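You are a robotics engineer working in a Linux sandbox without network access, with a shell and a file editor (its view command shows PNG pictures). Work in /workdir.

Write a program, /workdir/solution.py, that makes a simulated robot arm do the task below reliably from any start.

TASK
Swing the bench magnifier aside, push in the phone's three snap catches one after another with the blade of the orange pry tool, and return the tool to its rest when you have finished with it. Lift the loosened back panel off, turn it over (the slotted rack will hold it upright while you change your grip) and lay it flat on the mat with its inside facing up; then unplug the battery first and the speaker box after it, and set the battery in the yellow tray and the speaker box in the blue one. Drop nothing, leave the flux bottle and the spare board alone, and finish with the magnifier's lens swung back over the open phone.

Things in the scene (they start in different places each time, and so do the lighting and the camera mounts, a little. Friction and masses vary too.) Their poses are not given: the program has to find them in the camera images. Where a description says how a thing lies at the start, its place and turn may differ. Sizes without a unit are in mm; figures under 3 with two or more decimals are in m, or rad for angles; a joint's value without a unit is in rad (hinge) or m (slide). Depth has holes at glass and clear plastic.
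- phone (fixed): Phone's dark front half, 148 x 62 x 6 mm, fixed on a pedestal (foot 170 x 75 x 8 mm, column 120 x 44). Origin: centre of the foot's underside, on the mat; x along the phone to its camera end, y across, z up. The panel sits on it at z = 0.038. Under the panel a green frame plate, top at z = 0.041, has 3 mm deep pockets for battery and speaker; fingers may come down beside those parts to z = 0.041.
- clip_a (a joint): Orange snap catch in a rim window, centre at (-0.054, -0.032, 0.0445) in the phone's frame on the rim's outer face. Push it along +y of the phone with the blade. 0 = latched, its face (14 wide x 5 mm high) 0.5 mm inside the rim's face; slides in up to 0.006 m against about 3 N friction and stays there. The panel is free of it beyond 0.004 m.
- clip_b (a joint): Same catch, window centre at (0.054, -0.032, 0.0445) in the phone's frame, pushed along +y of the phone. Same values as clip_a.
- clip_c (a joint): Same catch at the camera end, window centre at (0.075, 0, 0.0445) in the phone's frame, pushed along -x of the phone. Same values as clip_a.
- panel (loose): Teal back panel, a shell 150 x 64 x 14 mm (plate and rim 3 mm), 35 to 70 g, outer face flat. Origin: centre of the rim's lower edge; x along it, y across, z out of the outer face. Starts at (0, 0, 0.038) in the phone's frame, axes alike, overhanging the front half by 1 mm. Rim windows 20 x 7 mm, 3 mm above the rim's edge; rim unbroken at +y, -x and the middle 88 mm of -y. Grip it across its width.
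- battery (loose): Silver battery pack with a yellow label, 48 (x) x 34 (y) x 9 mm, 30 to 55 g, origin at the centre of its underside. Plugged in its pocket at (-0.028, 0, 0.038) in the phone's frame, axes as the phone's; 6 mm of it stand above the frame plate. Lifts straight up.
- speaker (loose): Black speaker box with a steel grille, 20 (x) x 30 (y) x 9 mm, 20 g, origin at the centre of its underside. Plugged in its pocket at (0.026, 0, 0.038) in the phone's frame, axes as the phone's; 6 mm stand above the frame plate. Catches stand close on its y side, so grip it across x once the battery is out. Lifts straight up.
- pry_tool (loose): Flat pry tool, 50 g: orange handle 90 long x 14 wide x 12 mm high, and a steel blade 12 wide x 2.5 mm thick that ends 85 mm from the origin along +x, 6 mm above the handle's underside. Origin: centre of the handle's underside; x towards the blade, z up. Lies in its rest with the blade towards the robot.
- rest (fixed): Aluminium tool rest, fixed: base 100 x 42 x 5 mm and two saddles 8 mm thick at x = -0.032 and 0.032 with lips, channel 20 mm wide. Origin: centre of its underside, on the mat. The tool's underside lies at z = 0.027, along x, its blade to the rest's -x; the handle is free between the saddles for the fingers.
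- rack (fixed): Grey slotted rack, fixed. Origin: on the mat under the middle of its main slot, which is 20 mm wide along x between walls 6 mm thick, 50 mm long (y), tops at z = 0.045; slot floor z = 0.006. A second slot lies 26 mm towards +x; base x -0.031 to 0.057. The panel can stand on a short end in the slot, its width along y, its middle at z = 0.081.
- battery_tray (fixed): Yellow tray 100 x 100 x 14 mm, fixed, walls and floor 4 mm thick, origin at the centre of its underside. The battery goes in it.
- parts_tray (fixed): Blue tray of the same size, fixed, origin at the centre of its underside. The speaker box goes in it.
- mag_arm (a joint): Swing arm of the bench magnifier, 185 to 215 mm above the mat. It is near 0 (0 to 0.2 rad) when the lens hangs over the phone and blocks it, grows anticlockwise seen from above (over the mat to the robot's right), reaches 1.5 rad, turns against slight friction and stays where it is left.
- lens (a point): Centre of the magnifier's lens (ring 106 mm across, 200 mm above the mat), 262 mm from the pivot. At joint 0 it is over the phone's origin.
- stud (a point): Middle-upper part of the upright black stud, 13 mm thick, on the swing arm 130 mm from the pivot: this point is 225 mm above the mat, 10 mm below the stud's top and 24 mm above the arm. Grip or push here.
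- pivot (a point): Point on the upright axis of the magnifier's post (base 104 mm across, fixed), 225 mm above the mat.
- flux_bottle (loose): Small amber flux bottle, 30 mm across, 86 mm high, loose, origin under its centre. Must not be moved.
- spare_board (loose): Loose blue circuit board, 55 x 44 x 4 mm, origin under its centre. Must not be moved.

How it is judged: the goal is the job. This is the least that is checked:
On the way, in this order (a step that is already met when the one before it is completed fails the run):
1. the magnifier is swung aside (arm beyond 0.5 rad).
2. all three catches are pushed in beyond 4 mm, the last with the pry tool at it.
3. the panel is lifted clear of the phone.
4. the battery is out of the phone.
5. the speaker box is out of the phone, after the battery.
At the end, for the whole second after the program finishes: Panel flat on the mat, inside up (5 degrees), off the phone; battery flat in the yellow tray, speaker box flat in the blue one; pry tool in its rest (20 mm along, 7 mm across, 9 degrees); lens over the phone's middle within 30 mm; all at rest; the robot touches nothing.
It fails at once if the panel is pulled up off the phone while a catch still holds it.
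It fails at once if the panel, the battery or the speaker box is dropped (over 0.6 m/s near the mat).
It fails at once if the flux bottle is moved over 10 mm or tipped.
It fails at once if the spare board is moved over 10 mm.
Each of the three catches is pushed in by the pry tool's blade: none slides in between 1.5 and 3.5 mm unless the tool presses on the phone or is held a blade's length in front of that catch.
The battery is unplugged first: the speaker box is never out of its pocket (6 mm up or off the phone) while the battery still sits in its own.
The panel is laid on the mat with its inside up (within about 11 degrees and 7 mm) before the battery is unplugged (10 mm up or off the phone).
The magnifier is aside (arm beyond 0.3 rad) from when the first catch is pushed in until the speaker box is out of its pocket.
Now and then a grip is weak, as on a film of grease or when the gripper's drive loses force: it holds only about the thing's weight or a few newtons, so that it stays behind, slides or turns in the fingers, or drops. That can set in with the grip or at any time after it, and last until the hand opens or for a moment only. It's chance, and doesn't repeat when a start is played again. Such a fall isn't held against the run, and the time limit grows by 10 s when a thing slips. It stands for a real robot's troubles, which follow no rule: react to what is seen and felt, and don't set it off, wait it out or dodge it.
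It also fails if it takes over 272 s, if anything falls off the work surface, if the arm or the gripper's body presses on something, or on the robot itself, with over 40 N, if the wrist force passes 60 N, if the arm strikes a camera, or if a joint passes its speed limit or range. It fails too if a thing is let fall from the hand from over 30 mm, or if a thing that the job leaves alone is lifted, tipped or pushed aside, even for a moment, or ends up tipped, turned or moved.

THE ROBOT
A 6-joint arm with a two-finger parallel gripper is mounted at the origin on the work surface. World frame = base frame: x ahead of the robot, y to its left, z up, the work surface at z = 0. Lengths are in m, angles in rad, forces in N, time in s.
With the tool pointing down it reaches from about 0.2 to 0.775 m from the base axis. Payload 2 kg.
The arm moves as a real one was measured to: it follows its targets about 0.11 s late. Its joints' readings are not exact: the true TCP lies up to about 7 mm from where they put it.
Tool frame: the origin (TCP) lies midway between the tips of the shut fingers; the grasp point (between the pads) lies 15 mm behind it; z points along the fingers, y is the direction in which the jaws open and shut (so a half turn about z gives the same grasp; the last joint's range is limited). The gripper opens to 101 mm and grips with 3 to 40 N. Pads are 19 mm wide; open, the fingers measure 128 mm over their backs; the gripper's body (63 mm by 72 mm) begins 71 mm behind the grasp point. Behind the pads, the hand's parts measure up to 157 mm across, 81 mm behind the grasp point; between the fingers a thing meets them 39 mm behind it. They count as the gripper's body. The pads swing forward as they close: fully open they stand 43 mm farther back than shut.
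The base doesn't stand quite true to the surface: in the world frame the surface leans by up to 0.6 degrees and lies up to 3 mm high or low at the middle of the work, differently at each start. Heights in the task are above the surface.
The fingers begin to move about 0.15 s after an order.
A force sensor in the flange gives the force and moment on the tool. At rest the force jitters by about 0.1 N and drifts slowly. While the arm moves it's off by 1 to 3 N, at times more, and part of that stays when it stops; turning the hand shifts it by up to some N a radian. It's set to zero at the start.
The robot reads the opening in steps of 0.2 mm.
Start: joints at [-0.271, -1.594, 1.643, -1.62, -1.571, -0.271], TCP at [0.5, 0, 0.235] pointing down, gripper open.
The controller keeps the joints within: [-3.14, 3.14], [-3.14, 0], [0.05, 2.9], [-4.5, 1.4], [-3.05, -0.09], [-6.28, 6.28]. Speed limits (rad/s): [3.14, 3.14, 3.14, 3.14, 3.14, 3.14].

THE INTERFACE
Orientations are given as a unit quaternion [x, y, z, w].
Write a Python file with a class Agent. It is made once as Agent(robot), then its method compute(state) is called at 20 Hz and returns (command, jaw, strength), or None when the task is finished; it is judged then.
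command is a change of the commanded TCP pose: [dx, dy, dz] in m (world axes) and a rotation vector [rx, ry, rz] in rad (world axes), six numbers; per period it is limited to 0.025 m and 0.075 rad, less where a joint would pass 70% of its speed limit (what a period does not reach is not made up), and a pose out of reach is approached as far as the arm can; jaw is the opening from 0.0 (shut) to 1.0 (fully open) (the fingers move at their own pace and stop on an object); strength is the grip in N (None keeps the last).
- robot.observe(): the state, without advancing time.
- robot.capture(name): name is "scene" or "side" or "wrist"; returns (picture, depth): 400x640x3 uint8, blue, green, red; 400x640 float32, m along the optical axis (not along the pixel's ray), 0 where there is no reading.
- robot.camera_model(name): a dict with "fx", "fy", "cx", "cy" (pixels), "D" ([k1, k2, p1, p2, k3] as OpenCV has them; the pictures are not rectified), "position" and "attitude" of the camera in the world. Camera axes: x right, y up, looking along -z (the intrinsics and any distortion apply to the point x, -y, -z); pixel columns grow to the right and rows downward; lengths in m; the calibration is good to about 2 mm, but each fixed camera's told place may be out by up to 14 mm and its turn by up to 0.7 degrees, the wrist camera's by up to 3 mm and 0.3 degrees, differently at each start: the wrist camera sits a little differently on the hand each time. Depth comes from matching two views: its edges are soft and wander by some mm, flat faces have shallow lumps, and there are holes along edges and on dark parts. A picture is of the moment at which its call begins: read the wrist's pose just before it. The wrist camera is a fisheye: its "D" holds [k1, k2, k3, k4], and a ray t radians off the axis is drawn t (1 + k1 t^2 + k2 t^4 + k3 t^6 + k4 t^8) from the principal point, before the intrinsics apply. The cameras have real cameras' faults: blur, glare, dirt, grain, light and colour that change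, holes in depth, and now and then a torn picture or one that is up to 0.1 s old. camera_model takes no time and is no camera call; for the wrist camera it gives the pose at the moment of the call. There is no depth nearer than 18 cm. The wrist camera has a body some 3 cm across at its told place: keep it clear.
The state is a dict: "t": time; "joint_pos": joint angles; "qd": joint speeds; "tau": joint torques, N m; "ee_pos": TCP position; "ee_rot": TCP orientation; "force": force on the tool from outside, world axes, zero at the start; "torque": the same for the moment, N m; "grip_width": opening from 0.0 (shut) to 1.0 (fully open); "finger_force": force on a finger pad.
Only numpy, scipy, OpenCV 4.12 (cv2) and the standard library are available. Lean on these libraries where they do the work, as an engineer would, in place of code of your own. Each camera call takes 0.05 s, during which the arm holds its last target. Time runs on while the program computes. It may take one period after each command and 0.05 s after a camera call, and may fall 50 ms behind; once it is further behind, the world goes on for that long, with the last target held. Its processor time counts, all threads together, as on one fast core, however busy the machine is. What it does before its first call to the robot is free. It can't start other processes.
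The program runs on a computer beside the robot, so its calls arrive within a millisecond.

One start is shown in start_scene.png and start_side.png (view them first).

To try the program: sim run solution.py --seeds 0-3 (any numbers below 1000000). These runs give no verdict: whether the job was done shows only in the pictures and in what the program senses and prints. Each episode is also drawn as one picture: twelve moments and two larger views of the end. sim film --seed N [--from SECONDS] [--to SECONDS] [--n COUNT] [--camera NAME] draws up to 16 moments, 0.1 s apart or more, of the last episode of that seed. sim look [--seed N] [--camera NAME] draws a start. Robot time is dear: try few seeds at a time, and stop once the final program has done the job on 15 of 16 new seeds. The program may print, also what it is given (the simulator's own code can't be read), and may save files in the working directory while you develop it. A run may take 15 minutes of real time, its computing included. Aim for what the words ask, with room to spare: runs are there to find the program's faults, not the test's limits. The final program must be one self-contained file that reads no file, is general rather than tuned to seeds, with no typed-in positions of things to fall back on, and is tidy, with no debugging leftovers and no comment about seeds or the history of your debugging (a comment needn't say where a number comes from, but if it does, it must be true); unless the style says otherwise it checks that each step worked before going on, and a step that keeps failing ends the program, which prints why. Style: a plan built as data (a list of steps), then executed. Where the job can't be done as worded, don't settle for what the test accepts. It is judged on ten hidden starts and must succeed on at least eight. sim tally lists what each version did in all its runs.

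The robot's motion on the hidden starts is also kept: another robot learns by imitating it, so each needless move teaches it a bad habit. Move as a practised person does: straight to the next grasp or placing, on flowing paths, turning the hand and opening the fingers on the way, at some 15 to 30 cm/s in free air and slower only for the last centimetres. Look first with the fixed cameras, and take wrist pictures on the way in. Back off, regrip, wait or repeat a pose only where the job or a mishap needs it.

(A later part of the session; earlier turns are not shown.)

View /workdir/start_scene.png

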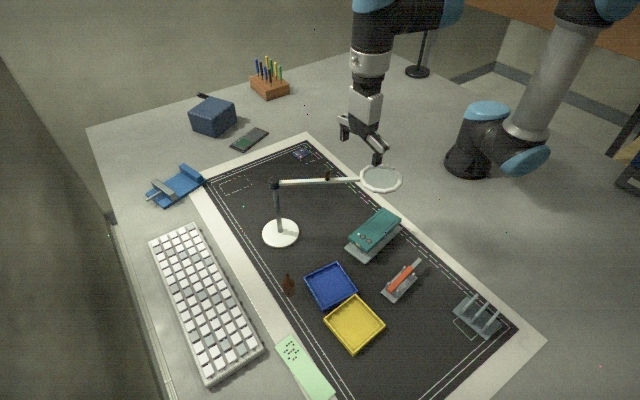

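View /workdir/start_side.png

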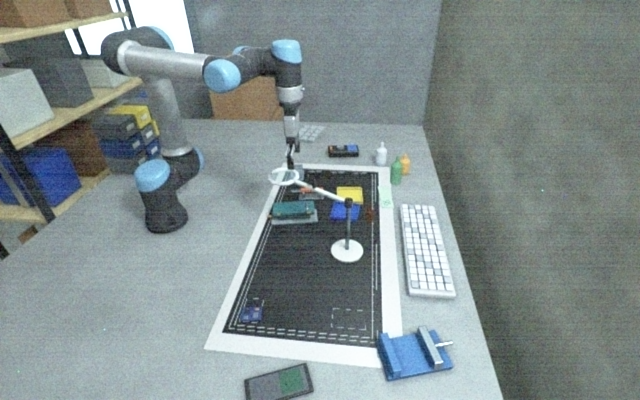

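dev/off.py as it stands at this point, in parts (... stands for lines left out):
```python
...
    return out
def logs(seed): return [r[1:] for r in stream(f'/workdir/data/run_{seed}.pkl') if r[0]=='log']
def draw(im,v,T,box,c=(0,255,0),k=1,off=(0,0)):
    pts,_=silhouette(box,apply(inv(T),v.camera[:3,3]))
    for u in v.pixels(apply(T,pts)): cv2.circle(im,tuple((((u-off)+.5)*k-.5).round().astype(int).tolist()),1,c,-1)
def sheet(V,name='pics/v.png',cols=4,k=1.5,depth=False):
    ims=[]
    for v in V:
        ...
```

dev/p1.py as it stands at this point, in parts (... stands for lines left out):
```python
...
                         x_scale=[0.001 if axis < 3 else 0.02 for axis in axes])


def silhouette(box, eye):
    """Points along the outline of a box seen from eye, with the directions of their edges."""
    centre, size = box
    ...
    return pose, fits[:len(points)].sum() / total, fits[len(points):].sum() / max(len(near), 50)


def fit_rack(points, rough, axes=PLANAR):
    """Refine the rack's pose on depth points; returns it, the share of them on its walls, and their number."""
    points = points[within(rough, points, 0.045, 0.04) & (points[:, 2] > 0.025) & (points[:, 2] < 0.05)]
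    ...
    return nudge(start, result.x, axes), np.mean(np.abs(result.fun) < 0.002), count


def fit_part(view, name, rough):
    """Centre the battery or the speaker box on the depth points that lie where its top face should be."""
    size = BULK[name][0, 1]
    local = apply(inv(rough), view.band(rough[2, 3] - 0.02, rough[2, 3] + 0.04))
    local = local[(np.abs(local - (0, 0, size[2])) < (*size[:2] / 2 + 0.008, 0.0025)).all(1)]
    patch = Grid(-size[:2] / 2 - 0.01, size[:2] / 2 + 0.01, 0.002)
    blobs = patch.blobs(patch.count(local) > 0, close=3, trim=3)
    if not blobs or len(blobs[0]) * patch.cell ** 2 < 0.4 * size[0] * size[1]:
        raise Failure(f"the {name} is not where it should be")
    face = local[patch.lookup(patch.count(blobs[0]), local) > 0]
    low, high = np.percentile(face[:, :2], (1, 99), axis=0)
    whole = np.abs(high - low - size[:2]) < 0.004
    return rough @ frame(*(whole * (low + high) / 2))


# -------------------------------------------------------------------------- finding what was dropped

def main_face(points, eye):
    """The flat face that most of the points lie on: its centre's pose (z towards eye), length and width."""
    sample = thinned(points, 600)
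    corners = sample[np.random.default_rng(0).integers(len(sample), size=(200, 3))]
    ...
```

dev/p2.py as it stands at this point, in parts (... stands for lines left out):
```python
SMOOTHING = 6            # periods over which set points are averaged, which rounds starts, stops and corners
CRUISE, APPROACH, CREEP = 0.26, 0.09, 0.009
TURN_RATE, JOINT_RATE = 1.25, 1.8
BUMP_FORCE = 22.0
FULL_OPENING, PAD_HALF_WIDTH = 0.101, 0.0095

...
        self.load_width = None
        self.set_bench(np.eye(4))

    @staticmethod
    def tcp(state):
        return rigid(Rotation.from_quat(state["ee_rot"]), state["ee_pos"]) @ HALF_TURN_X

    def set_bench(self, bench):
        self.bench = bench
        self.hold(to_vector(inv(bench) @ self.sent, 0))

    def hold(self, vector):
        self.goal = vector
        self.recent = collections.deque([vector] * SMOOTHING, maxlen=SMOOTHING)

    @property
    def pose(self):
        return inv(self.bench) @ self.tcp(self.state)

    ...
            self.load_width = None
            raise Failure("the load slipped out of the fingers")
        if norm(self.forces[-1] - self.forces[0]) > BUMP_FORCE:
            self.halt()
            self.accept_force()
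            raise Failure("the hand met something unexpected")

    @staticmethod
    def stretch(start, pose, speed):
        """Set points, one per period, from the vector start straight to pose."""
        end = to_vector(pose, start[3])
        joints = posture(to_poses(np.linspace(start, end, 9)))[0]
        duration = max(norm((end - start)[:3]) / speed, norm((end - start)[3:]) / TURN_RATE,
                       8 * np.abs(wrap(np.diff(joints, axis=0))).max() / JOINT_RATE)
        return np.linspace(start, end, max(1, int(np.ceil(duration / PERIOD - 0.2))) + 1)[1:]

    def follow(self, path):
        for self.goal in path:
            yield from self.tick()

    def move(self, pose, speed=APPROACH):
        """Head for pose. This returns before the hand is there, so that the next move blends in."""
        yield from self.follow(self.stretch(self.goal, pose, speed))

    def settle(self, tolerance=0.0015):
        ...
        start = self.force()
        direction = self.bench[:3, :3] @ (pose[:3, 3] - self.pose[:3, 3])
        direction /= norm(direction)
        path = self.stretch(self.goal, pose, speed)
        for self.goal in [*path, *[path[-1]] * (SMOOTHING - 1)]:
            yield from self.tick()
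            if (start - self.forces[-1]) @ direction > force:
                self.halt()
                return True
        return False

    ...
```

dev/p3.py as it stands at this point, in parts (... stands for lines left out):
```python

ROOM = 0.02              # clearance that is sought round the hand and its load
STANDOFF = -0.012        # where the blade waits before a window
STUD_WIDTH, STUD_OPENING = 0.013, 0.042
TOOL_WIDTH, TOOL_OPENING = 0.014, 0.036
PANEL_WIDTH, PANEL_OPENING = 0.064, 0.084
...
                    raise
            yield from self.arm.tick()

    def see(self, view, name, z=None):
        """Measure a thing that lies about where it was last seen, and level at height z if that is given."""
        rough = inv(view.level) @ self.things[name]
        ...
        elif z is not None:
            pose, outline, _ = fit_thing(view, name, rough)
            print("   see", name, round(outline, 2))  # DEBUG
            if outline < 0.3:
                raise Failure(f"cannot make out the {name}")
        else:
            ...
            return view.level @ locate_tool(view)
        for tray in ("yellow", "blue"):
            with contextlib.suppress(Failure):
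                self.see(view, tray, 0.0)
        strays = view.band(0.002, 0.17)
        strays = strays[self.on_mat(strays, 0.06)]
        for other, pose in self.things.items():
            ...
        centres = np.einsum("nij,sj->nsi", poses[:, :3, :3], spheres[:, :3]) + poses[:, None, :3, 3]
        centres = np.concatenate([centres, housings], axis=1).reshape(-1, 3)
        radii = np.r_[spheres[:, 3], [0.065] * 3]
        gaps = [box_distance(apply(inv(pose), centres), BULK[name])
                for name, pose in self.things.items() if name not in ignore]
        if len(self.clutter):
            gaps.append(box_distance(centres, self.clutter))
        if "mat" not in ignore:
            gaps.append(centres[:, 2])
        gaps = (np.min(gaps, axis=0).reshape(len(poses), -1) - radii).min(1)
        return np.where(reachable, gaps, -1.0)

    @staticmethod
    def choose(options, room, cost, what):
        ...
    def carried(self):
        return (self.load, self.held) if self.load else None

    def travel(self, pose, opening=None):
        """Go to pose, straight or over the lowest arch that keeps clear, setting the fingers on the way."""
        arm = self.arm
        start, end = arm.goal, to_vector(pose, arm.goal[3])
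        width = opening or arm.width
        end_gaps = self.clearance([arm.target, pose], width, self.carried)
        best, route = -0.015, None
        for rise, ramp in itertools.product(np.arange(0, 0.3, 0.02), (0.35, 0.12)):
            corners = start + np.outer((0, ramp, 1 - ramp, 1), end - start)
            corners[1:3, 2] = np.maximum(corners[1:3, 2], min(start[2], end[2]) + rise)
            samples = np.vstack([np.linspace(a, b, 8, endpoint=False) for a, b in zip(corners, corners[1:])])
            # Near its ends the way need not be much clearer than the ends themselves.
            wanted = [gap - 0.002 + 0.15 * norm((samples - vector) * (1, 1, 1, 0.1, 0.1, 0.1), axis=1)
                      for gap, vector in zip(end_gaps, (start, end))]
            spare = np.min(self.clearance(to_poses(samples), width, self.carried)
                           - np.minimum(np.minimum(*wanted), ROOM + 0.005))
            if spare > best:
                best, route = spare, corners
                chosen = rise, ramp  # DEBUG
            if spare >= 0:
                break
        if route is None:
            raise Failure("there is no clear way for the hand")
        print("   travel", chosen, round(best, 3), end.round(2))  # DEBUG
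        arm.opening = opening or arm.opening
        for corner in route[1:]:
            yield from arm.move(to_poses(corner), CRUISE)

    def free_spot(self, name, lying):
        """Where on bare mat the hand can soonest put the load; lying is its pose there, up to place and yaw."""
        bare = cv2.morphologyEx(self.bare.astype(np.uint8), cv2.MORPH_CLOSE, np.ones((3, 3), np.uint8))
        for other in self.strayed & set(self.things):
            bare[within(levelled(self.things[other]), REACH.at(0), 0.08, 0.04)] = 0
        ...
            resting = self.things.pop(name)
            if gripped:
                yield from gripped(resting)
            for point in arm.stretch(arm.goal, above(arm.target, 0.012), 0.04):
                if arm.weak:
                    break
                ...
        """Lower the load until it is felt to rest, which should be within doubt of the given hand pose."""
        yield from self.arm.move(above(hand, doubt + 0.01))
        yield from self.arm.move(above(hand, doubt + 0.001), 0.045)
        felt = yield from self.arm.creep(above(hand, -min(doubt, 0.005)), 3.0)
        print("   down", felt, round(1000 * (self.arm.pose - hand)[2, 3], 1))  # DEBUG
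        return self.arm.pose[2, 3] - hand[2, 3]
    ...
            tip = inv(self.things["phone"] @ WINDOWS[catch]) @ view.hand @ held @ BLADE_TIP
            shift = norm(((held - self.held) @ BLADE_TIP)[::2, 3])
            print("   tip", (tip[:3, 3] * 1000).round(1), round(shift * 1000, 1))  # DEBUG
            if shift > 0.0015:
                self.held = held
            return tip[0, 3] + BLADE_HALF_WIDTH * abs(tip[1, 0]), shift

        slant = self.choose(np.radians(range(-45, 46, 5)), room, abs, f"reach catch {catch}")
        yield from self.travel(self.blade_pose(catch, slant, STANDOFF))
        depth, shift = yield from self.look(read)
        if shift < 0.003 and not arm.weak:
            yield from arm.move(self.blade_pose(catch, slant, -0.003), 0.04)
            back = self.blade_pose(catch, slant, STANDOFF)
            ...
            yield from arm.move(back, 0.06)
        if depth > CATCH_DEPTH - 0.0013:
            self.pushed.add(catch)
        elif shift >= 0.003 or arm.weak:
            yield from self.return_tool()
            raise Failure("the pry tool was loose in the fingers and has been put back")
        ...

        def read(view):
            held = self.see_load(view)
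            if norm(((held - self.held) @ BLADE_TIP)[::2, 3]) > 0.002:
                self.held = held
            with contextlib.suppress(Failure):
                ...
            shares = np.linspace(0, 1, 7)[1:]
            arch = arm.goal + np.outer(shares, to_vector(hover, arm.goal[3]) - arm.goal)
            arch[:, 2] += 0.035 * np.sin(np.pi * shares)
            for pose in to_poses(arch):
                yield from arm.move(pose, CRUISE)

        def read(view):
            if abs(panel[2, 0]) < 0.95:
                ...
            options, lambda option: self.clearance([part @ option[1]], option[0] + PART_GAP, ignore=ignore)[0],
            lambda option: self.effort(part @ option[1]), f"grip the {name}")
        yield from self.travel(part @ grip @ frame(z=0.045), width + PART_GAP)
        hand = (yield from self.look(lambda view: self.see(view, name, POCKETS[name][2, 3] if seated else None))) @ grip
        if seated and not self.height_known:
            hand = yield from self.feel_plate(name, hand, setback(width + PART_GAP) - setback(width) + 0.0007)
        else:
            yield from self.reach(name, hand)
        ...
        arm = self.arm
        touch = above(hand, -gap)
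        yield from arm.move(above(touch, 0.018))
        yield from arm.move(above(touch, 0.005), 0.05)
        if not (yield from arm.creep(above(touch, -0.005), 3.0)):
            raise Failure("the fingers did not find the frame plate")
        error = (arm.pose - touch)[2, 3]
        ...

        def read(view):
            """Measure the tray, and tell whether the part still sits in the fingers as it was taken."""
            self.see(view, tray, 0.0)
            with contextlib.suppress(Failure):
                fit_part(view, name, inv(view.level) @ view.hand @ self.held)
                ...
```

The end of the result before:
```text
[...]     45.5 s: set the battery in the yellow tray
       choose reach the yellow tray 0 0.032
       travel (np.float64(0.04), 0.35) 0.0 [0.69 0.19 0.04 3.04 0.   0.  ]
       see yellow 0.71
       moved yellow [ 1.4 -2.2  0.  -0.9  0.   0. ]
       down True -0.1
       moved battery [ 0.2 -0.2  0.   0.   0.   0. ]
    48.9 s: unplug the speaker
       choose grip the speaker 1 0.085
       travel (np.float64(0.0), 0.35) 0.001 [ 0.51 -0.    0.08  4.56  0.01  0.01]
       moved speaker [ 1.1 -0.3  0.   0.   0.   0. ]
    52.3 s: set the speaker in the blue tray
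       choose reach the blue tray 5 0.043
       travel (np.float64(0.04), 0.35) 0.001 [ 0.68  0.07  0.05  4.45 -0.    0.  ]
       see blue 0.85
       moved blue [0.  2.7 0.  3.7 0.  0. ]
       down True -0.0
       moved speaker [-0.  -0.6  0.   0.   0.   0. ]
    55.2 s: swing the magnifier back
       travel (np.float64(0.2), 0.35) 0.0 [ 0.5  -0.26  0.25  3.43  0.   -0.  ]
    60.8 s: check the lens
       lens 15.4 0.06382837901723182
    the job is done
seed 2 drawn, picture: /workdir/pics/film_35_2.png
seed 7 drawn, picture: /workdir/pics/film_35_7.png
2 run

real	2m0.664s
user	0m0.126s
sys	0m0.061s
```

```bash
cd /workdir; python3 - <<'E'
exec(open('dev/off.py').read())
for st,sent,op,b,load in logs(2):
    if 46.0<st['t']<47 or 59.7<st['t']<60.5: print('%.2f'%st['t'],sent[:3,3]*1e3,st['ee_pos']*1e3,st['force'],'%.1f %.1f'%(st['grip_width']*101,st['finger_force']))
print()
for st,sent,op,b,load in logs(7):
    if 44.6<st['t']<45.5: print('%.2f'%st['t'],sent[:3,3]*1e3,st['ee_pos']*1e3,st['force'],'%.1f %.1f'%(st['grip_width']*101,st['finger_force']))
V=views(2); print([round(v.t,1) for v in V])
sel=[v for v in V if 28<v.t<42 or 47<v.t<49 or 53<v.t<56][:6]
ims=[]
for v in sel:
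    k=2.5; off=(190,80); im=cv2.resize(v.picture[80:300,190:446],None,fx=k,fy=k,interpolation=cv2.INTER_CUBIC)
    t=cv2.resize(np.clip(v.colour('teal')[0]*4,0,255).astype(np.uint8)[80:300,190:446],None,fx=k,fy=k)
    T=v.things['panel'] if 'panel' in v.things else v.hand@v.held
    draw(im,v,inv(v.level)@T,BULK['panel'][0],k=k,off=off); ims.append(np.vstack([im,np.dstack([t]*3)]))
cv2.imwrite('pics/v.png',np.hstack(ims[:3]))
E
```

View /workdir/pics/v.png

```text
46.02 [459.405 -93.934  36.177] [459.419 -93.969  39.421] [-4.225  2.079  0.333] 47.1 0.0
46.08 [459.403 -93.93   35.742] [459.388 -93.939  38.099] [-3.678  2.104  0.1  ] 47.1 0.0
46.12 [459.4   -93.927  35.308] [459.365 -93.932  37.066] [-4.414  2.158 -0.096] 47.1 0.0
46.17 [459.397 -93.924  34.873] [459.358 -93.922  36.343] [-3.634  2.352  0.389] 47.1 0.0
46.23 [459.395 -93.921  34.438] [459.374 -93.929  35.801] [-3.548  2.759 -0.044] 47.1 0.0
46.27 [459.392 -93.918  34.003] [459.39  -93.938  35.341] [-3.848  2.231 -0.061] 47.1 0.0
46.33 [459.39  -93.915  33.569] [459.404 -93.939  34.889] [-3.717  2.222 -0.25 ] 47.1 0.0
46.38 [459.387 -93.912  33.134] [459.384 -93.92   34.441] [-3.822  2.541  0.35 ] 47.1 0.0
46.42 [459.384 -93.909  32.699] [459.385 -93.912  34.004] [-3.714  2.431  0.485] 47.1 0.0
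46.48 [459.382 -93.906  32.264] [459.388 -93.917  33.571] [-3.509  2.088  0.745] 47.1 0.0
46.52 [459.379 -93.903  31.83 ] [459.403 -93.93   33.159] [-3.522  2.464 -0.241] 47.1 0.0
46.58 [459.376 -93.9    31.395] [459.382 -93.918  32.703] [-3.616  2.075 -0.48 ] 47.1 0.0
46.62 [459.374 -93.897  30.96 ] [459.386 -93.908  32.269] [-4.101  2.296 -0.398] 47.1 0.0
46.67 [459.371 -93.894  30.525] [459.388 -93.928  31.843] [-3.955  2.332 -0.045] 47.1 0.1
46.73 [459.435 -93.983  31.931] [459.438 -93.988  31.617] [-9.936  5.782 14.586] 47.1 7.3
46.77 [459.456 -94.002  31.544] [459.456 -94.002  31.544] [-12.823   7.026  20.912] 47.1 10.4
46.83 [459.456 -94.002  31.544] [459.401 -93.94   31.715] [-8.243  4.594  6.934] 47.1 3.4
46.88 [459.456 -94.002  31.544] [459.434 -93.978  31.768] [-6.731  3.848  5.471] 47.1 2.7
46.92 [459.456 -94.002  31.544] [459.435 -93.975  31.755] [-6.809  3.985  6.271] 47.1 3.0
46.98 [459.456 -94.002  31.544] [459.478 -93.985  31.653] [-3.889  2.351  0.169] 52.0 0.0
59.71 [ 521.936 -106.799   65.199] [ 521.88  -107.78    76.137] [-4.469 -1.116  0.484] 33.1 0.0
59.76 [ 521.961 -106.543   61.084] [ 521.944 -107.513   72.873] [-3.356 -1.935  0.267] 33.1 0.0
59.81 [ 521.972 -106.339   56.898] [ 521.973 -107.163   69.073] [-3.168 -1.126 -0.353] 33.1 0.0
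59.86 [ 521.966 -106.185   52.64 ] [ 521.989 -106.871   65.13 ] [-3.51  -0.977  1.158] 33.1 0.0
59.91 [ 521.945 -106.083   48.312] [ 522.002 -106.591   61.033] [-3.028 -1.432  0.474] 33.1 0.0
59.96 [ 521.914 -106.04    44.645] [ 522.019 -106.392   56.878] [-3.349 -0.6    0.148] 33.1 0.0
60.01 [ 521.889 -106.006   41.712] [ 522.002 -106.237   52.63 ] [-3.539 -0.023 -0.613] 33.1 0.0
60.06 [ 521.87  -105.981   39.513] [ 521.935 -106.108   48.591] [-3.918 -0.124 -0.253] 33.1 0.0
60.11 [ 521.858 -105.964   38.046] [ 521.874 -106.015   45.042] [-3.546 -0.577  0.402] 33.1 0.0
60.16 [ 521.852 -105.955   37.313] [ 521.819 -105.985   42.166] [-3.927 -0.536 -0.162] 33.1 0.0
60.21 [ 521.962 -106.041   40.173] [ 521.962 -106.041   40.173] [-8.55   2.164 31.194] 33.1 15.0
60.26 [ 521.962 -106.041   40.173] [ 522.882 -106.297   40.134] [-10.871   3.088  34.549] 33.3 17.6
60.31 [ 521.962 -106.041   40.173] [ 522.836 -106.269   40.437] [-3.607  0.252 10.982] 33.1 5.7
60.36 [ 521.962 -106.041   40.173] [ 522.713 -106.259   40.591] [-1.715 -1.534  4.17 ] 33.1 2.1
60.41 [ 521.962 -106.041   40.173] [ 522.18  -106.103   40.332] [-3.141 -0.783  0.265] 38.1 0.0
60.46 [ 521.969 -106.05    41.363] [ 522.019 -106.076   40.23 ] [-3.12  -0.739  0.495] 44.5 0.0

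44.62 [460.207   3.754  37.813] [460.184   3.762  36.244] [-5.714 -2.57   0.093] 47.1 0.0
44.67 [460.207   3.754  37.813] [460.207   3.748  36.87 ] [-6.292 -2.812 -0.243] 47.1 0.0
44.73 [460.207   3.754  37.813] [460.209   3.754  37.371] [-6.233 -3.037 -0.593] 47.1 0.0
44.77 [460.207   3.754  37.813] [460.235   3.745  37.654] [-5.949 -2.541 -0.532] 47.1 0.0
44.83 [460.207   3.754  37.813] [460.229   3.747  37.77 ] [-5.823 -2.638 -0.361] 41.9 0.0
44.88 [460.207   3.754  37.813] [460.242   3.744  37.819] [-5.906 -2.668 -0.66 ] 35.7 0.0
44.92 [460.207   3.754  37.813] [460.523   3.659  38.139] [-7.082 -2.31   4.378] 32.6 26.8
44.98 [460.207   3.754  37.813] [460.51    3.665  38.126] [-6.229 -2.841  4.308] 32.6 26.7
45.02 [460.209   3.751  38.146] [460.499   3.669  38.12 ] [-6.218 -3.059  4.373] 32.6 26.7
45.08 [460.213   3.744  38.813] [460.505   3.677  38.137] [-5.645 -2.756  3.577] 32.6 26.7
45.12 [460.219   3.734  39.813] [460.405   3.693  38.201] [-5.797 -2.716  0.133] 32.6 27.1
45.17 [460.228   3.72   41.146] [460.197   3.747  38.388] [-5.722 -2.729 -1.383] 32.6 27.4
45.23 [460.238   3.703  42.812] [460.129   3.756  38.999] [-5.907 -3.255 -1.141] 32.6 27.4
45.27 [460.25    3.683  44.812] [460.114   3.754  39.969] [-5.355 -2.825 -1.018] 32.6 27.4
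45.33 [460.266   3.657  47.354] [460.124   3.73   41.3  ] [-5.76  -2.498 -0.869] 32.6 27.4
45.38 [460.286   3.625  50.437] [460.144   3.702  42.982] [-6.355 -2.47  -0.984] 32.6 27.4
45.42 [460.308   3.588  54.061] [460.135   3.695  45.045] [-5.969 -2.977 -0.702] 32.6 27.4
45.48 [460.334   3.546  58.228] [460.16   3.67  47.62] [-6.15  -3.345 -1.362] 32.6 27.4
[2.0, 8.1, 9.5, 13.4, 15.2, 16.5, 18.2, 21.0, 22.6, 25.7, 27.4, 29.2, 33.2, 38.2, 41.8, 43.2, 45.1, 48.1, 49.7, 55.2, 57.1, 59.4, 61.5, 62.3, 66.9, 68.8, 71.6, 75.2]
```

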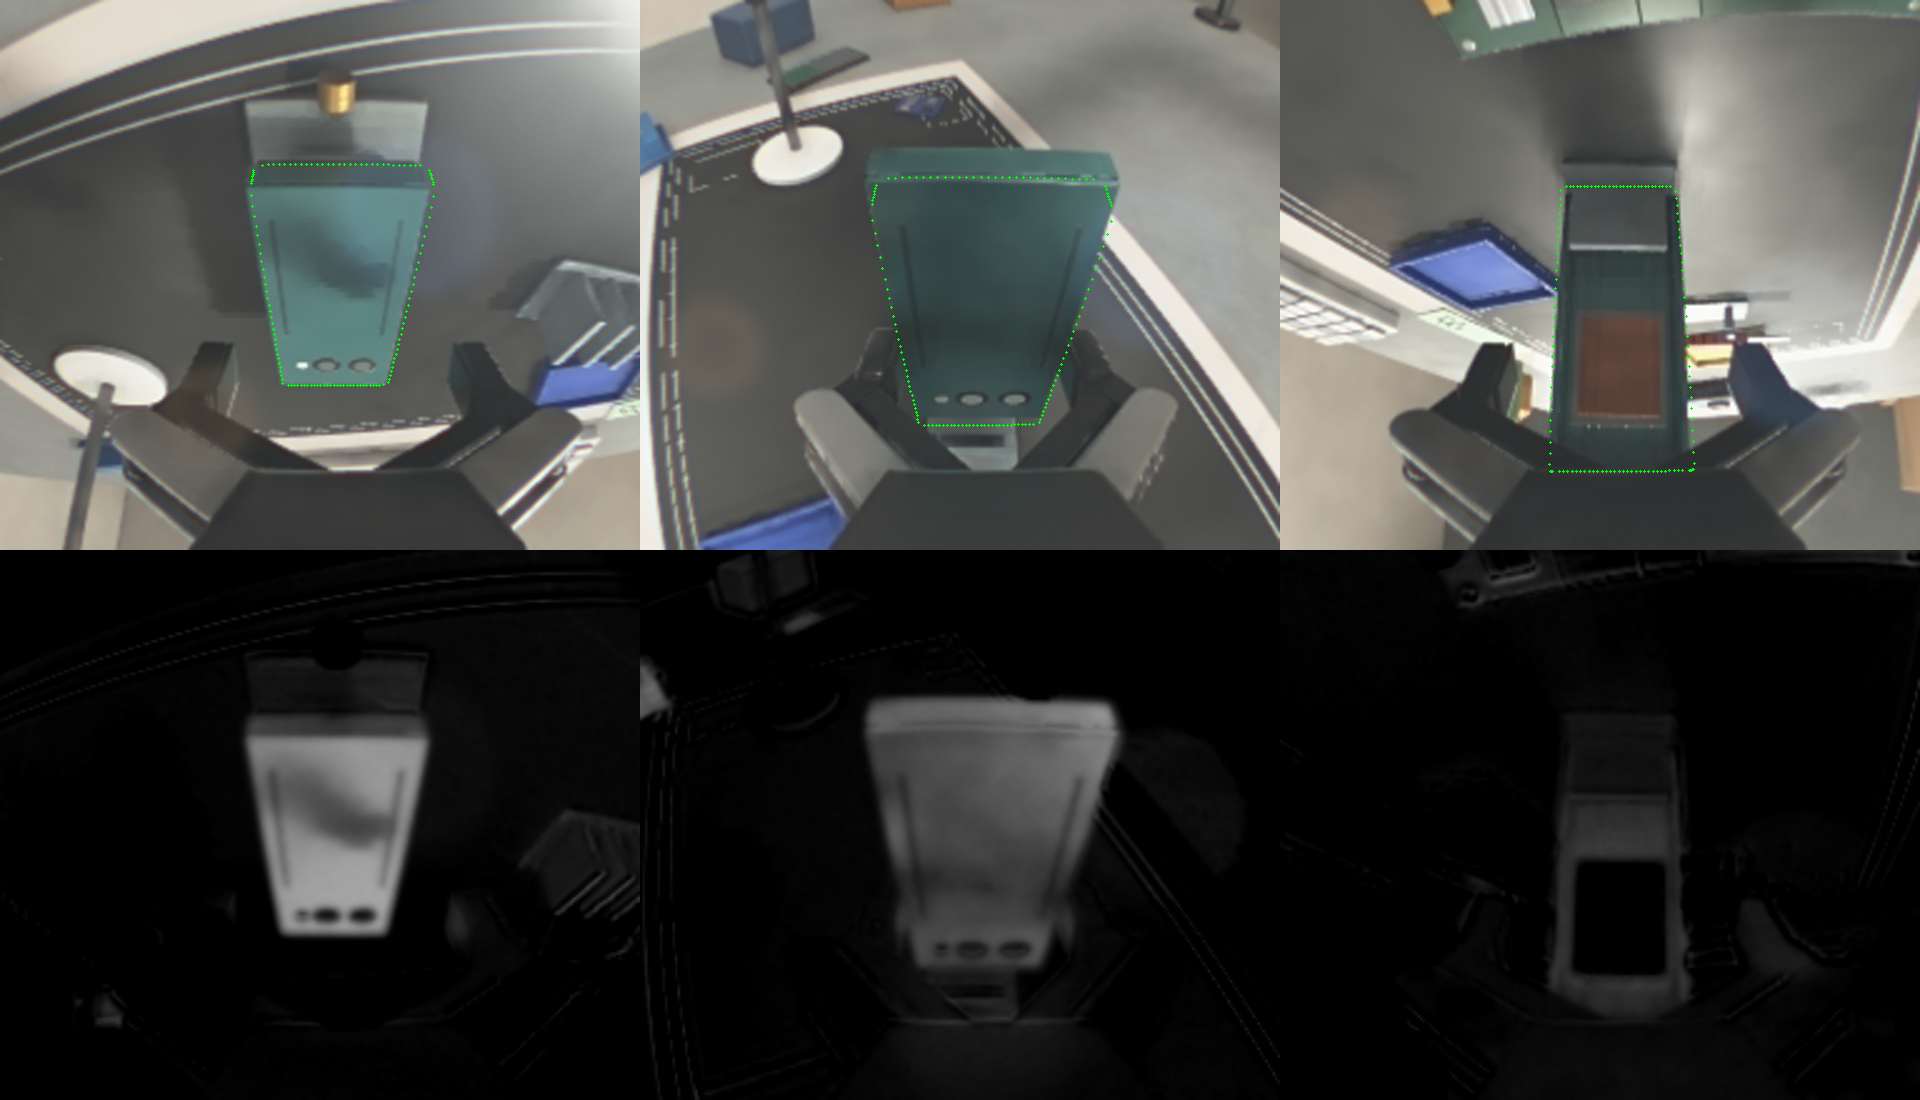

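```bash
cd /workdir; python3 - <<'E'
s=open('dev/p1.py').read()
a=s.index('def silhouette('); b=s.index('def fit_rack')
s=s[:a]+'''def visible_edges(box, eye):
    """Points along the edges of a box that show from eye, the edges' directions, and which are on its outline."""
    centre, size = box
    rows = []
    for along in range(3):
        a, b = (along + 1) % 3, (along + 2) % 3
        for sa, sb in itertools.product((-1, 1), repeat=2):
            faces = int(sa * (eye[a] - centre[a]) > size[a] / 2) + int(sb * (eye[b] - centre[b]) > size[b] / 2)
            if faces == 1 or (faces == 2 and size.min() > 0.005):
                edge = np.zeros((int(np.clip(size[along] / 0.003, 1, 24)), 7))
                edge[:, along] = np.linspace(-1, 1, len(edge)) * max(size[along] / 2 - 0.003, 0)
                edge[:, a], edge[:, b], edge[:, 3 + along], edge[:, 6] = sa * size[a] / 2, sb * size[b] / 2, 1, faces
                rows.append(edge)
    rows = np.vstack(rows)
    return centre + rows[:, :3], rows[:, 3:6], rows[:, 6] == 1


class Edges:
    """How a thing's colour changes in a picture, up to search pixels to either side of its expected edges."""

    STEP = 0.25

    def __init__(self, view, name, pose, search):
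        colour, box = COLOURED[name]
        self.view, self.pose, self.search = view, pose, search
        self.points, tangents, self.outline = visible_edges(box, apply(inv(pose), view.camera[:3, 3]))
        self.seen = view.pixels(apply(pose, self.points))
        along = view.pixels(apply(pose, self.points + 0.001 * tangents)) - self.seen
        normals = along[:, ::-1] * (1, -1) / (norm(along, axis=1, keepdims=True) + 1e-9)
        self.normals = normals * np.sign(((self.seen - view.pixels(apply(pose, box[:1]))) * normals).sum(1))[:, None]

        # A fall of the colour towards the outside counts on the outline, a change either way on a crease.
        self.steps = np.arange(-search - 3, search + 3.1, self.STEP)
        rays = (self.seen[:, None] + self.steps[:, None] * self.normals[:, None]).astype(np.float32)
        excess, tint = (cv2.remap(image, rays, None, cv2.INTER_LINEAR) for image in view.colour(colour))
        fall = ndimage.gaussian_filter1d(-excess, 4, axis=1, order=1, mode="nearest") / self.STEP
        inner, outer = np.roll(tint, 10, axis=1), np.roll(tint, -10, axis=1)
        plausible = (inner > 0.07) & np.where(self.outline[:, None], inner - outer > 0.04, outer > 0.07)
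        self.strength = np.where(self.outline[:, None], fall, np.abs(fall)) * plausible * (np.abs(self.steps) <= search)

    def misses(self, pose):
        """By how many pixels each point moves across its edge if the thing is at pose."""
        return ((self.view.pixels(apply(pose, self.points)) - self.seen) * self.normals).sum(1)

    def best_shift(self, axes):
        """The pose, shifted and turned in its own plane along those axes, that most edges agree with."""
        ranges = {0: np.arange(-14, 14.1) / 1000, 1: np.arange(-14, 14.1) / 1000, 5: np.radians(np.arange(-6, 7, 2))}
        axes = [axis for axis in axes if axis in ranges]
        moves = np.stack(np.meshgrid(*(ranges[axis] for axis in axes)), -1).reshape(-1, len(axes))
        slopes = np.array([self.misses(nudge(self.pose, [0.001], [axis])) / 0.001 for axis in axes])
        columns = ((moves @ slopes - self.steps[0]) / self.STEP).astype(np.float32)
        rows = np.broadcast_to(np.arange(len(self.points), dtype=np.float32), columns.shape)
        typical = np.percentile(self.strength.max(1), 75) + 0.5
        evidence = np.sqrt(np.clip(self.strength / typical, 0, 1)) * np.where(self.outline, 1.0, 0.6)[:, None]
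        votes = cv2.remap(evidence.astype(np.float32), columns, np.ascontiguousarray(rows), cv2.INTER_NEAREST).mean(1)
        return nudge(self.pose, moves[(votes - 2 * norm(moves[:, :2], axis=1)).argmax()], axes)

    def found(self):
        """Which points have an edge near them, and how far out it lies."""
        offsets = self.steps[self.strength.argmax(1)]
        return (self.strength.max(1) > 0.7) & (np.abs(offsets) < self.search), offsets


def fit_thing(view, name, pose, axes=PLANAR, cloud=np.zeros((0, 3))):
    """Refine a thing's pose on its coloured edges and on the points of cloud that lie near it.

    Returns the pose, the share of its outline that was found there and the share of those points on it.
    """
    box = COLOURED[name][1][None]
    solid = PANEL_SHELL if name == "panel" else BULK[name]

    def points_near(distance):
        return thinned(cloud[box_distance(apply(inv(pose), cloud), box) < distance], 150)

    def surface_misfit(values, near):
        return np.r_[700 * box_distance(apply(inv(nudge(pose, values, axes)), near), solid), 5 * values]
    cloud = cloud[box_distance(apply(inv(pose), cloud), box) < 0.03]
    if len(near := points_near(0.015)) > 30:
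        pose = nudge(pose, solve(lambda values: surface_misfit(values, near), axes, 2.0).x, axes)
    pose = Edges(view, name, pose, 16).best_shift(axes)
    for search in (3, 2):
        edges, near = Edges(view, name, pose, search), points_near(0.002 * search)
        good, offsets = edges.found()
        if good.sum() + len(near) < 12:
            return pose, 0.0, 0.0
        result = solve(lambda values: np.r_[(edges.misses(nudge(pose, values, axes)) - offsets)[good],
                                            surface_misfit(values, near)], axes, 0.3 * search)
        pose = nudge(pose, result.x, axes)
    on_edge, on_surface = np.split(np.abs(result.fun[:-len(axes)]) < 1.2, [good.sum()])
    return pose, (on_edge & edges.outline[good]).sum() / edges.outline.sum(), on_surface.sum() / max(len(near), 50)


'''+s[b:]
a=s.index('def fit_part'); b=s.index('# -------------------------------------------------------------------------- finding')
s=s[:a]+'''def fit_part(view, name, rough):
    """Centre the battery or the speaker box on the depth points that lie where its top face should be."""
    size = BULK[name][0, 1]
    patch = Grid(-size[:2] / 2 - 0.02, size[:2] / 2 + 0.02, 0.002)
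    local = apply(inv(rough), view.band(rough[2, 3] - 0.02, rough[2, 3] + 0.04))
    local = local[np.abs(local[:, 2] - size[2]) < 0.0022]
    area = size[0] * size[1] / patch.cell ** 2
    blobs = [blob for blob in patch.blobs(patch.count(local) > 0, close=3, trim=4)
             if 0.4 * area < len(blob) < 1.5 * area and norm(blob.mean(0)) < 0.018]
    if not blobs:
        raise Failure(f"the {name} is not where it should be")
    face = local[patch.lookup(patch.count(blobs[0]), local) > 0]
    low, high = np.percentile(face[:, :2], (1, 99), axis=0)
    slack = np.maximum(size[:2] - (high - low) - 0.003, 0) / 2
    middle = (low + high) / 2
    return rough @ frame(*middle - np.clip(middle, -slack, slack))


'''+s[b:]
open('dev/p1.py','w').write(s)

s=open('dev/p2.py').read()
s=s.replace("BUMP_FORCE = 22.0","BUMP_FORCE = 26.0")
s=s.replace('''                self.halt()
                return True''','''                self.halt()
                self.accept_force()
                return True''')
open('dev/p2.py','w').write(s)

s=open('dev/p3.py').read()
a=s.index('    def travel('); b=s.index('    def free_spot')
s=s[:a]+'''    def travel(self, pose, opening=None):
        """Go to pose on a line pulled taut over whatever is in the way, setting the fingers meanwhile."""
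        arm = self.arm
        start, end = arm.goal, to_vector(pose, arm.goal[3])
        width = opening or arm.width
        shares = (1 - np.cos(np.linspace(0, np.pi, 21))) / 2
        line = start + np.outer(shares, end - start)
        # Near its ends the way need not be much clearer than the ends themselves.
        gaps = self.clearance(to_poses(line[[0, -1]]), width, self.carried)
        length = norm((end - start) * (1, 1, 0, 0.08, 0.08, 0.08))
        wanted = np.minimum(np.minimum(gaps[0] + 0.3 * length * shares, gaps[1] + 0.3 * length * (1 - shares)) - 0.003,
                            ROOM + 0.005)
        blocked = np.ones(len(line), bool)
        for _ in range(40):
            missing = wanted[blocked] - self.clearance(to_poses(line[blocked]), width, self.carried)
            line[blocked, 2] += np.where(missing > 0, np.clip(missing, 0.006, 0.02), 0)
            blocked[blocked] = missing > 0
            if not blocked.any():
                break
        else:
            raise Failure("there is no clear way for the hand")
        corners = [0]
        while corners[-1] < len(line) - 1:
            here = corners[-1]
            slopes = (line[here + 1:, 2] - line[here, 2]) / (shares[here + 1:] - shares[here])
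            corners.append(len(line) - 1 - np.argmax(slopes[::-1] > slopes.max() - 1e-6))
        print("   travel", [(k, round(float(line[k, 2]), 3)) for k in map(int, corners)], end.round(2))  # DEBUG
        arm.opening = opening or arm.opening
        yield from arm.follow(arm.path(start, line[corners[1:]], CRUISE))

'''+s[b:]
s=s.replace('''        gaps = [box_distance(apply(inv(pose), centres), BULK[name])
                for name, pose in self.things.items() if name not in ignore]
        if len(self.clutter):
            gaps.append(box_distance(centres, self.clutter))
        if "mat" not in ignore:
            gaps.append(centres[:, 2])
        gaps = (np.min(gaps, axis=0).reshape(len(poses), -1) - radii).min(1)
        return np.where(reachable, gaps, -1.0)
''','''        gaps = np.minimum(centres[:, 2], 0.12) if "mat" not in ignore else np.full(len(centres), 0.12)
        obstacles = [(pose, BULK[name]) for name, pose in self.things.items() if name not in ignore]
        for pose, solid in obstacles + [(np.eye(4), box[None]) for box in self.clutter]:
            local = apply(inv(pose), centres)
            low, high = (solid[:, 0] - solid[:, 1] / 2).min(0), (solid[:, 0] + solid[:, 1] / 2).max(0)
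            near = ((local > low - 0.1) & (local < high + 0.1)).all(1)
            if near.any():
                gaps[near] = np.minimum(gaps[near], box_distance(local[near], solid))
        return np.where(reachable, (gaps.reshape(len(poses), -1) - radii).min(1), -1.0)
''')
s=s.replace('''            for pose in to_poses(arch):
                yield from arm.move(pose, CRUISE)
''','''            yield from arm.follow(arm.path(arm.goal, arch, CRUISE))
''')
s=s.replace('''            if shift > 0.0015:
                self.held = held''','''            if shift > TOOL_SLIP or self.attempt:
                self.held = held''').replace("shift < 0.003 and","shift <= TOOL_SLIP and").replace("shift >= 0.003 or","shift > TOOL_SLIP or").replace("[::2, 3]) > 0.002:","[::2, 3]) > TOOL_SLIP:")
s=s.replace("STUD_WIDTH, STUD_OPENING","TOOL_SLIP = 0.003        # shift of the blade's tip in the hand that shows a loose grip\nSTUD_WIDTH, STUD_OPENING",1)
s=s.replace("above(hand, -min(doubt, 0.005))","above(hand, -0.006)")
s=s.replace("yield from arm.creep(above(touch, -0.005), 3.0)","yield from arm.creep(above(touch, -0.005), 3.0, 0.006)").replace("above(touch, 0.005), 0.05","above(touch, 0.0045), 0.05")
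s=s.replace("def see(self, view, name, z=None):","def see(self, view, name, z=None, least=0.35):").replace("if outline < 0.3:","if outline < least:").replace('''                self.see(view, tray, 0.0)
        strays''','''                self.see(view, tray, 0.0, 0.7)
        strays''')
s=s.replace('''        hand = (yield from self.look(lambda view: self.see(view, name, POCKETS[name][2, 3] if seated else None))) @ grip
''','''        found = yield from self.look(lambda view: self.see(view, name, POCKETS[name][2, 3] if seated else None))
        hand = found @ grip
''')
s=s.replace("hand = yield from self.feel_plate","yield from self.feel_plate")
open('dev/p3.py','w').write(s)

s=open('dev/p2.py').read()
a=s.index('    @staticmethod\n    def stretch'); b=s.index('    def follow')
s=s[:a]+'''    @staticmethod
    def path(start, corners, speed):
        """Set points, one per period, from the vector start through the corners."""
        knots = np.vstack([start] + [np.linspace(a, b, 7)[1:] for a, b in zip([start, *corners], corners)])
        steps, joint_steps = np.diff(knots, axis=0), wrap(np.diff(posture(to_poses(knots))[0], axis=0))
        times = np.cumsum(np.max([norm(steps[:, :3], axis=1) / speed, norm(steps[:, 3:], axis=1) / TURN_RATE,
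                                  np.abs(joint_steps).max(1) / JOINT_RATE], axis=0) + 1e-6)
        ticks = np.linspace(0, times[-1], max(1, int(np.ceil(times[-1] / PERIOD - 0.2))) + 1)[1:]
        return np.column_stack([np.interp(ticks, np.r_[0, times], column) for column in knots.T])

    def stretch(self, pose, speed):
        return self.path(self.goal, [to_vector(pose, self.goal[3])], speed)

'''+s[b:]
s=s.replace("self.stretch(self.goal, pose, speed)","self.stretch(pose, speed)")
open('dev/p2.py','w').write(s)
s=open('dev/p3.py').read()
s=s.replace("arm.stretch(arm.goal, above","arm.stretch(above")
open('dev/p3.py','w').write(s)
s=open('dev/off.py').read()
s=s.replace("pts,_=silhouette(","pts,_,_=visible_edges(")
open('dev/off.py','w').write(s)
E
cat > dev/t4.py <<'E'
exec(open('/workdir/dev/off.py').read())
rng=np.random.default_rng(0)
f=lambda a,b:(to_vector(inv(a)@b,0)*(1e3,1e3,1e3,57,57,57)).round(1)
for seed in map(int,sys.argv[1:]):
  for v in views(seed):
    jobs=[]
    if v.load=='tool': jobs.append(('tool',inv(v.level)@v.hand@v.held,BETWEEN_PADS,v.points_of('orange')))
    if v.load=='panel': jobs.append(('panel',inv(v.level)@v.hand@v.held,BETWEEN_PADS,v.band(.002,.3)[::2]))
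    for n,z in (('panel',.045),('yellow',0),('blue',0),('tool',.027)):
        if n in v.things and norm((v.things[n]-v.hand)[:2,3])<(.2 if n=='panel' else .06) and abs(v.things[n][2,3]-z)<.01: jobs.append((n,levelled(v.things[n],z),PLANAR,np.zeros((0,3))))
    for n,T,ax,c in jobs:
        t=time.process_time(); p,o,s=fit_thing(v,n,T,ax,c); t=time.process_time()-t
        d=np.array([f(p,fit_thing(v,n,p@frame(*rng.uniform(-.008,.008,2),0,rng.uniform(-.05,.05)*(ax==PLANAR)),ax,c)[0]) for k in range(4)])
        print(seed,'%.1f'%v.t,n,len(ax),'%.2f %.2f'%(o,s),f(T,p),'spread',np.abs(d).max(0),'%dms'%(t*1e3))
E
python3 dev/t4.py 2 7
```

```text
2 2.0 panel 3 0.68 0.00 [1.6 6.  0.  0.1 0.  0. ] spread [0.  0.1 0.  0.2 0.  0. ] 804ms
2 8.1 tool 3 0.98 0.00 [-4.2  0.6  0.  -2.4  0.   0. ] spread [0.1 0.  0.  0.1 0.  0. ] 172ms
2 9.5 tool 4 0.97 1.00 [ 0.2 -0.1  0.5  0.  -1.2 -0. ] spread [0.1 0.  0.1 0.  0.1 0. ] 60ms
2 13.4 tool 4 0.98 1.00 [ 0.9  0.4 -0.1  0.   0.  -0. ] spread [0. 0. 0. 0. 0. 0.] 14ms
2 13.4 panel 3 1.00 0.00 [ 5.2  0.6  0.  -0.4  0.   0. ] spread [0. 0. 0. 0. 0. 0.] 239ms
2 15.2 tool 4 0.98 1.00 [ 0.7  0.4 -0.1  0.   0.2  0. ] spread [0. 0. 0. 0. 0. 0.] 111ms
2 15.2 panel 3 1.00 0.00 [-0.3  0.2  0.   0.   0.   0. ] spread [0. 0. 0. 0. 0. 0.] 92ms
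2 16.5 tool 4 0.98 1.00 [ 1.   0.4 -0.1  0.   0.3  0. ] spread [0. 0. 0. 0. 0. 0.] 98ms
2 16.5 panel 3 0.92 0.00 [0. 2. 0. 0. 0. 0.] spread [0. 0. 0. 0. 0. 0.] 183ms
2 18.2 tool 4 0.98 0.98 [ 0.7  0.4 -0.4  0.   0.4 -0. ] spread [0.  0.  0.  0.  0.1 0. ] 111ms
2 18.2 panel 3 0.91 0.00 [-0.3 -0.4  0.  -0.1  0.   0. ] spread [0.  0.  0.  0.1 0.  0. ] 121ms
2 21.0 tool 4 0.95 1.00 [ 0.3  0.  -0.1  0.  -0.1  0. ] spread [0.1 0.  0.  0.  0.  0. ] 109ms
2 21.0 panel 3 0.67 0.00 [-0.5  2.1  0.   0.1  0.   0. ] spread [0. 0. 0. 0. 0. 0.] 252ms
2 22.6 tool 4 0.97 0.99 [ 0.1  0.  -0.2  0.   0.4  0. ] spread [0.1 0.  0.  0.  0.  0. ] 125ms
2 22.6 panel 3 0.71 0.00 [ 0.5  0.   0.  -0.1  0.   0. ] spread [18.2  0.   0.   0.   0.   0. ] 83ms
2 25.7 tool 4 0.93 0.96 [-0.  -0.   0.1  0.  -0.4  0. ] spread [0. 0. 0. 0. 0. 0.] 80ms
2 27.4 tool 3 1.00 0.00 [-0.4  0.1  0.  -0.2  0.   0. ] spread [0.  0.  0.  0.2 0.  0. ] 81ms
2 29.2 panel 3 1.00 0.00 [-0.1 -0.9  0.   0.4  0.   0. ] spread [0. 0. 0. 0. 0. 0.] 372ms
2 33.2 panel 4 0.82 1.00 [-9.8 -0.4  0.1  0.   0.   0. ] spread [0.2 0.1 0.1 0.  0.1 0. ] 240ms
2 41.8 panel 4 0.48 0.96 [-4.9  0.6  1.7  0.   0.2  0. ] spread [0.4 0.2 0.1 0.  0.4 0. ] 39ms
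2 55.2 yellow 3 0.69 0.00 [ 14.3 -10.8   0.   -0.4   0.    0. ] spread [0. 0. 0. 0. 0. 0.] 427ms
2 57.1 yellow 3 0.45 0.00 [-0.3  0.4  0.  -0.6  0.   0. ] spread [0.  0.  0.  0.1 0.  0. ] 239ms
2 66.9 blue 3 0.79 0.00 [ -0.7 -14.2   0.    1.3   0.    0. ] spread [0.1 0.  0.  0.1 0.  0. ] 208ms
2 68.8 blue 3 0.49 0.00 [ 2.5 -0.   0.   0.1  0.   0. ] spread [0.  0.  0.  0.1 0.  0. ] 221ms
7 2.0 panel 3 0.61 0.00 [ 2.4  3.6  0.  -2.9  0.   0. ] spread [0.  0.1 0.  0.3 0.  0. ] 90ms
7 7.9 panel 3 0.65 0.00 [-0.8 -1.5  0.  -1.9  0.   0. ] spread [0. 0. 0. 0. 0. 0.] 111ms
7 7.9 tool 3 1.00 0.00 [ 4.   4.6  0.  -0.   0.   0. ] spread [0.1 0.  0.  0.  0.  0. ] 110ms
7 9.3 tool 4 0.98 0.99 [-1.4  1.5 -0.3  0.   1.5 -0. ] spread [0.1 0.  0.  0.  0.  0. ] 86ms
7 9.3 panel 3 0.83 0.00 [-0.9 -2.4  0.  -1.8  0.   0. ] spread [0. 0. 0. 0. 0. 0.] 87ms
7 12.5 tool 4 1.00 0.99 [ 1.3 -0.2  0.4  0.  -0.8 -0. ] spread [0. 0. 0. 0. 0. 0.] 129ms
7 12.5 panel 3 0.76 0.00 [ 2.1  0.9  0.  -1.5  0.   0. ] spread [0. 0. 0. 0. 0. 0.] 73ms
7 14.2 tool 4 1.00 0.99 [-0.3  0.  -0.2  0.   0.7 -0. ] spread [0. 0. 0. 0. 0. 0.] 79ms
7 14.2 panel 3 0.82 0.00 [-0.  -0.6  0.  -0.2  0.   0. ] spread [0. 0. 0. 0. 0. 0.] 91ms
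7 15.6 tool 4 1.00 1.00 [-0.1  0.  -0.2  0.   0.6 -0. ] spread [0.1 0.  0.  0.  0.1 0. ] 94ms
7 15.6 panel 3 0.97 0.00 [-0.1  0.9  0.   0.   0.   0. ] spread [0. 0. 0. 0. 0. 0.] 85ms
7 17.3 tool 4 1.00 0.99 [-0.4 -0.  -0.4  0.   0.9 -0. ] spread [0.1 0.  0.  0.  0.  0. ] 105ms
7 17.3 panel 3 1.00 0.00 [-0.1 -0.5  0.  -0.2  0.   0. ] spread [0. 0. 0. 0. 0. 0.] 80ms
7 19.5 tool 4 1.00 1.00 [-0.8  0.1 -0.3  0.   1.   0. ] spread [0. 0. 0. 0. 0. 0.] 94ms
7 19.5 panel 3 0.92 0.00 [-0.7  0.1  0.   0.1  0.   0. ] spread [0. 0. 0. 0. 0. 0.] 84ms
7 21.3 tool 4 0.98 0.99 [-0.4  0.1 -0.2  0.   0.4 -0. ] spread [0.1 0.  0.  0.  0.  0. ] 79ms
7 21.3 panel 3 1.00 0.00 [ 0.3 -0.2  0.  -0.   0.   0. ] spread [0. 0. 0. 0. 0. 0.] 121ms
7 23.4 tool 4 0.93 0.99 [-1.   0.2 -0.2  0.   0.3 -0. ] spread [0.1 0.  0.  0.  0.  0. ] 92ms
7 23.4 panel 3 0.69 0.00 [-1.4 -1.8  0.  -0.   0.   0. ] spread [0.  0.  0.  0.1 0.  0. ] 183ms
7 25.1 panel 3 0.78 0.00 [-1.5 -2.5  0.   0.1  0.   0. ] spread [0.  0.1 0.  0.  0.  0. ] 173ms
7 25.1 tool 3 0.95 0.00 [-2.1  0.3  0.  -0.2  0.   0. ] spread [0. 0. 0. 0. 0. 0.] 80ms
7 26.1 panel 3 0.94 0.00 [-0.5 -1.6  0.   0.1  0.   0. ] spread [0. 0. 0. 0. 0. 0.] 252ms
7 30.1 panel 4 0.93 0.99 [ 0.4 -0.6  0.7  0.   0.3  0. ] spread [0.1 0.  0.3 0.  0.3 0. ] 158ms
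7 39.2 panel 4 0.51 0.99 [-2.5 -0.1 -0.2  0.  -1.4  0. ] spread [0. 0. 0. 0. 0. 0.] 38ms
7 47.1 yellow 3 0.71 0.00 [ 1.1 -2.2  0.  -0.8  0.   0. ] spread [0.  0.  0.  0.1 0.  0. ] 281ms
7 48.9 yellow 3 0.59 0.00 [-2.1 -0.1  0.   0.1  0.   0. ] spread [0. 0. 0. 0. 0. 0.] 330ms
7 53.4 blue 3 0.85 0.00 [0.5 2.7 0.  4.  0.  0. ] spread [0.1 0.  0.  0.1 0.  0. ] 124ms
7 55.2 blue 3 0.61 0.00 [-1.5 -0.8  0.  -0.4  0.   0. ] spread [0.  0.1 0.  0.1 0.  0. ] 113ms
```

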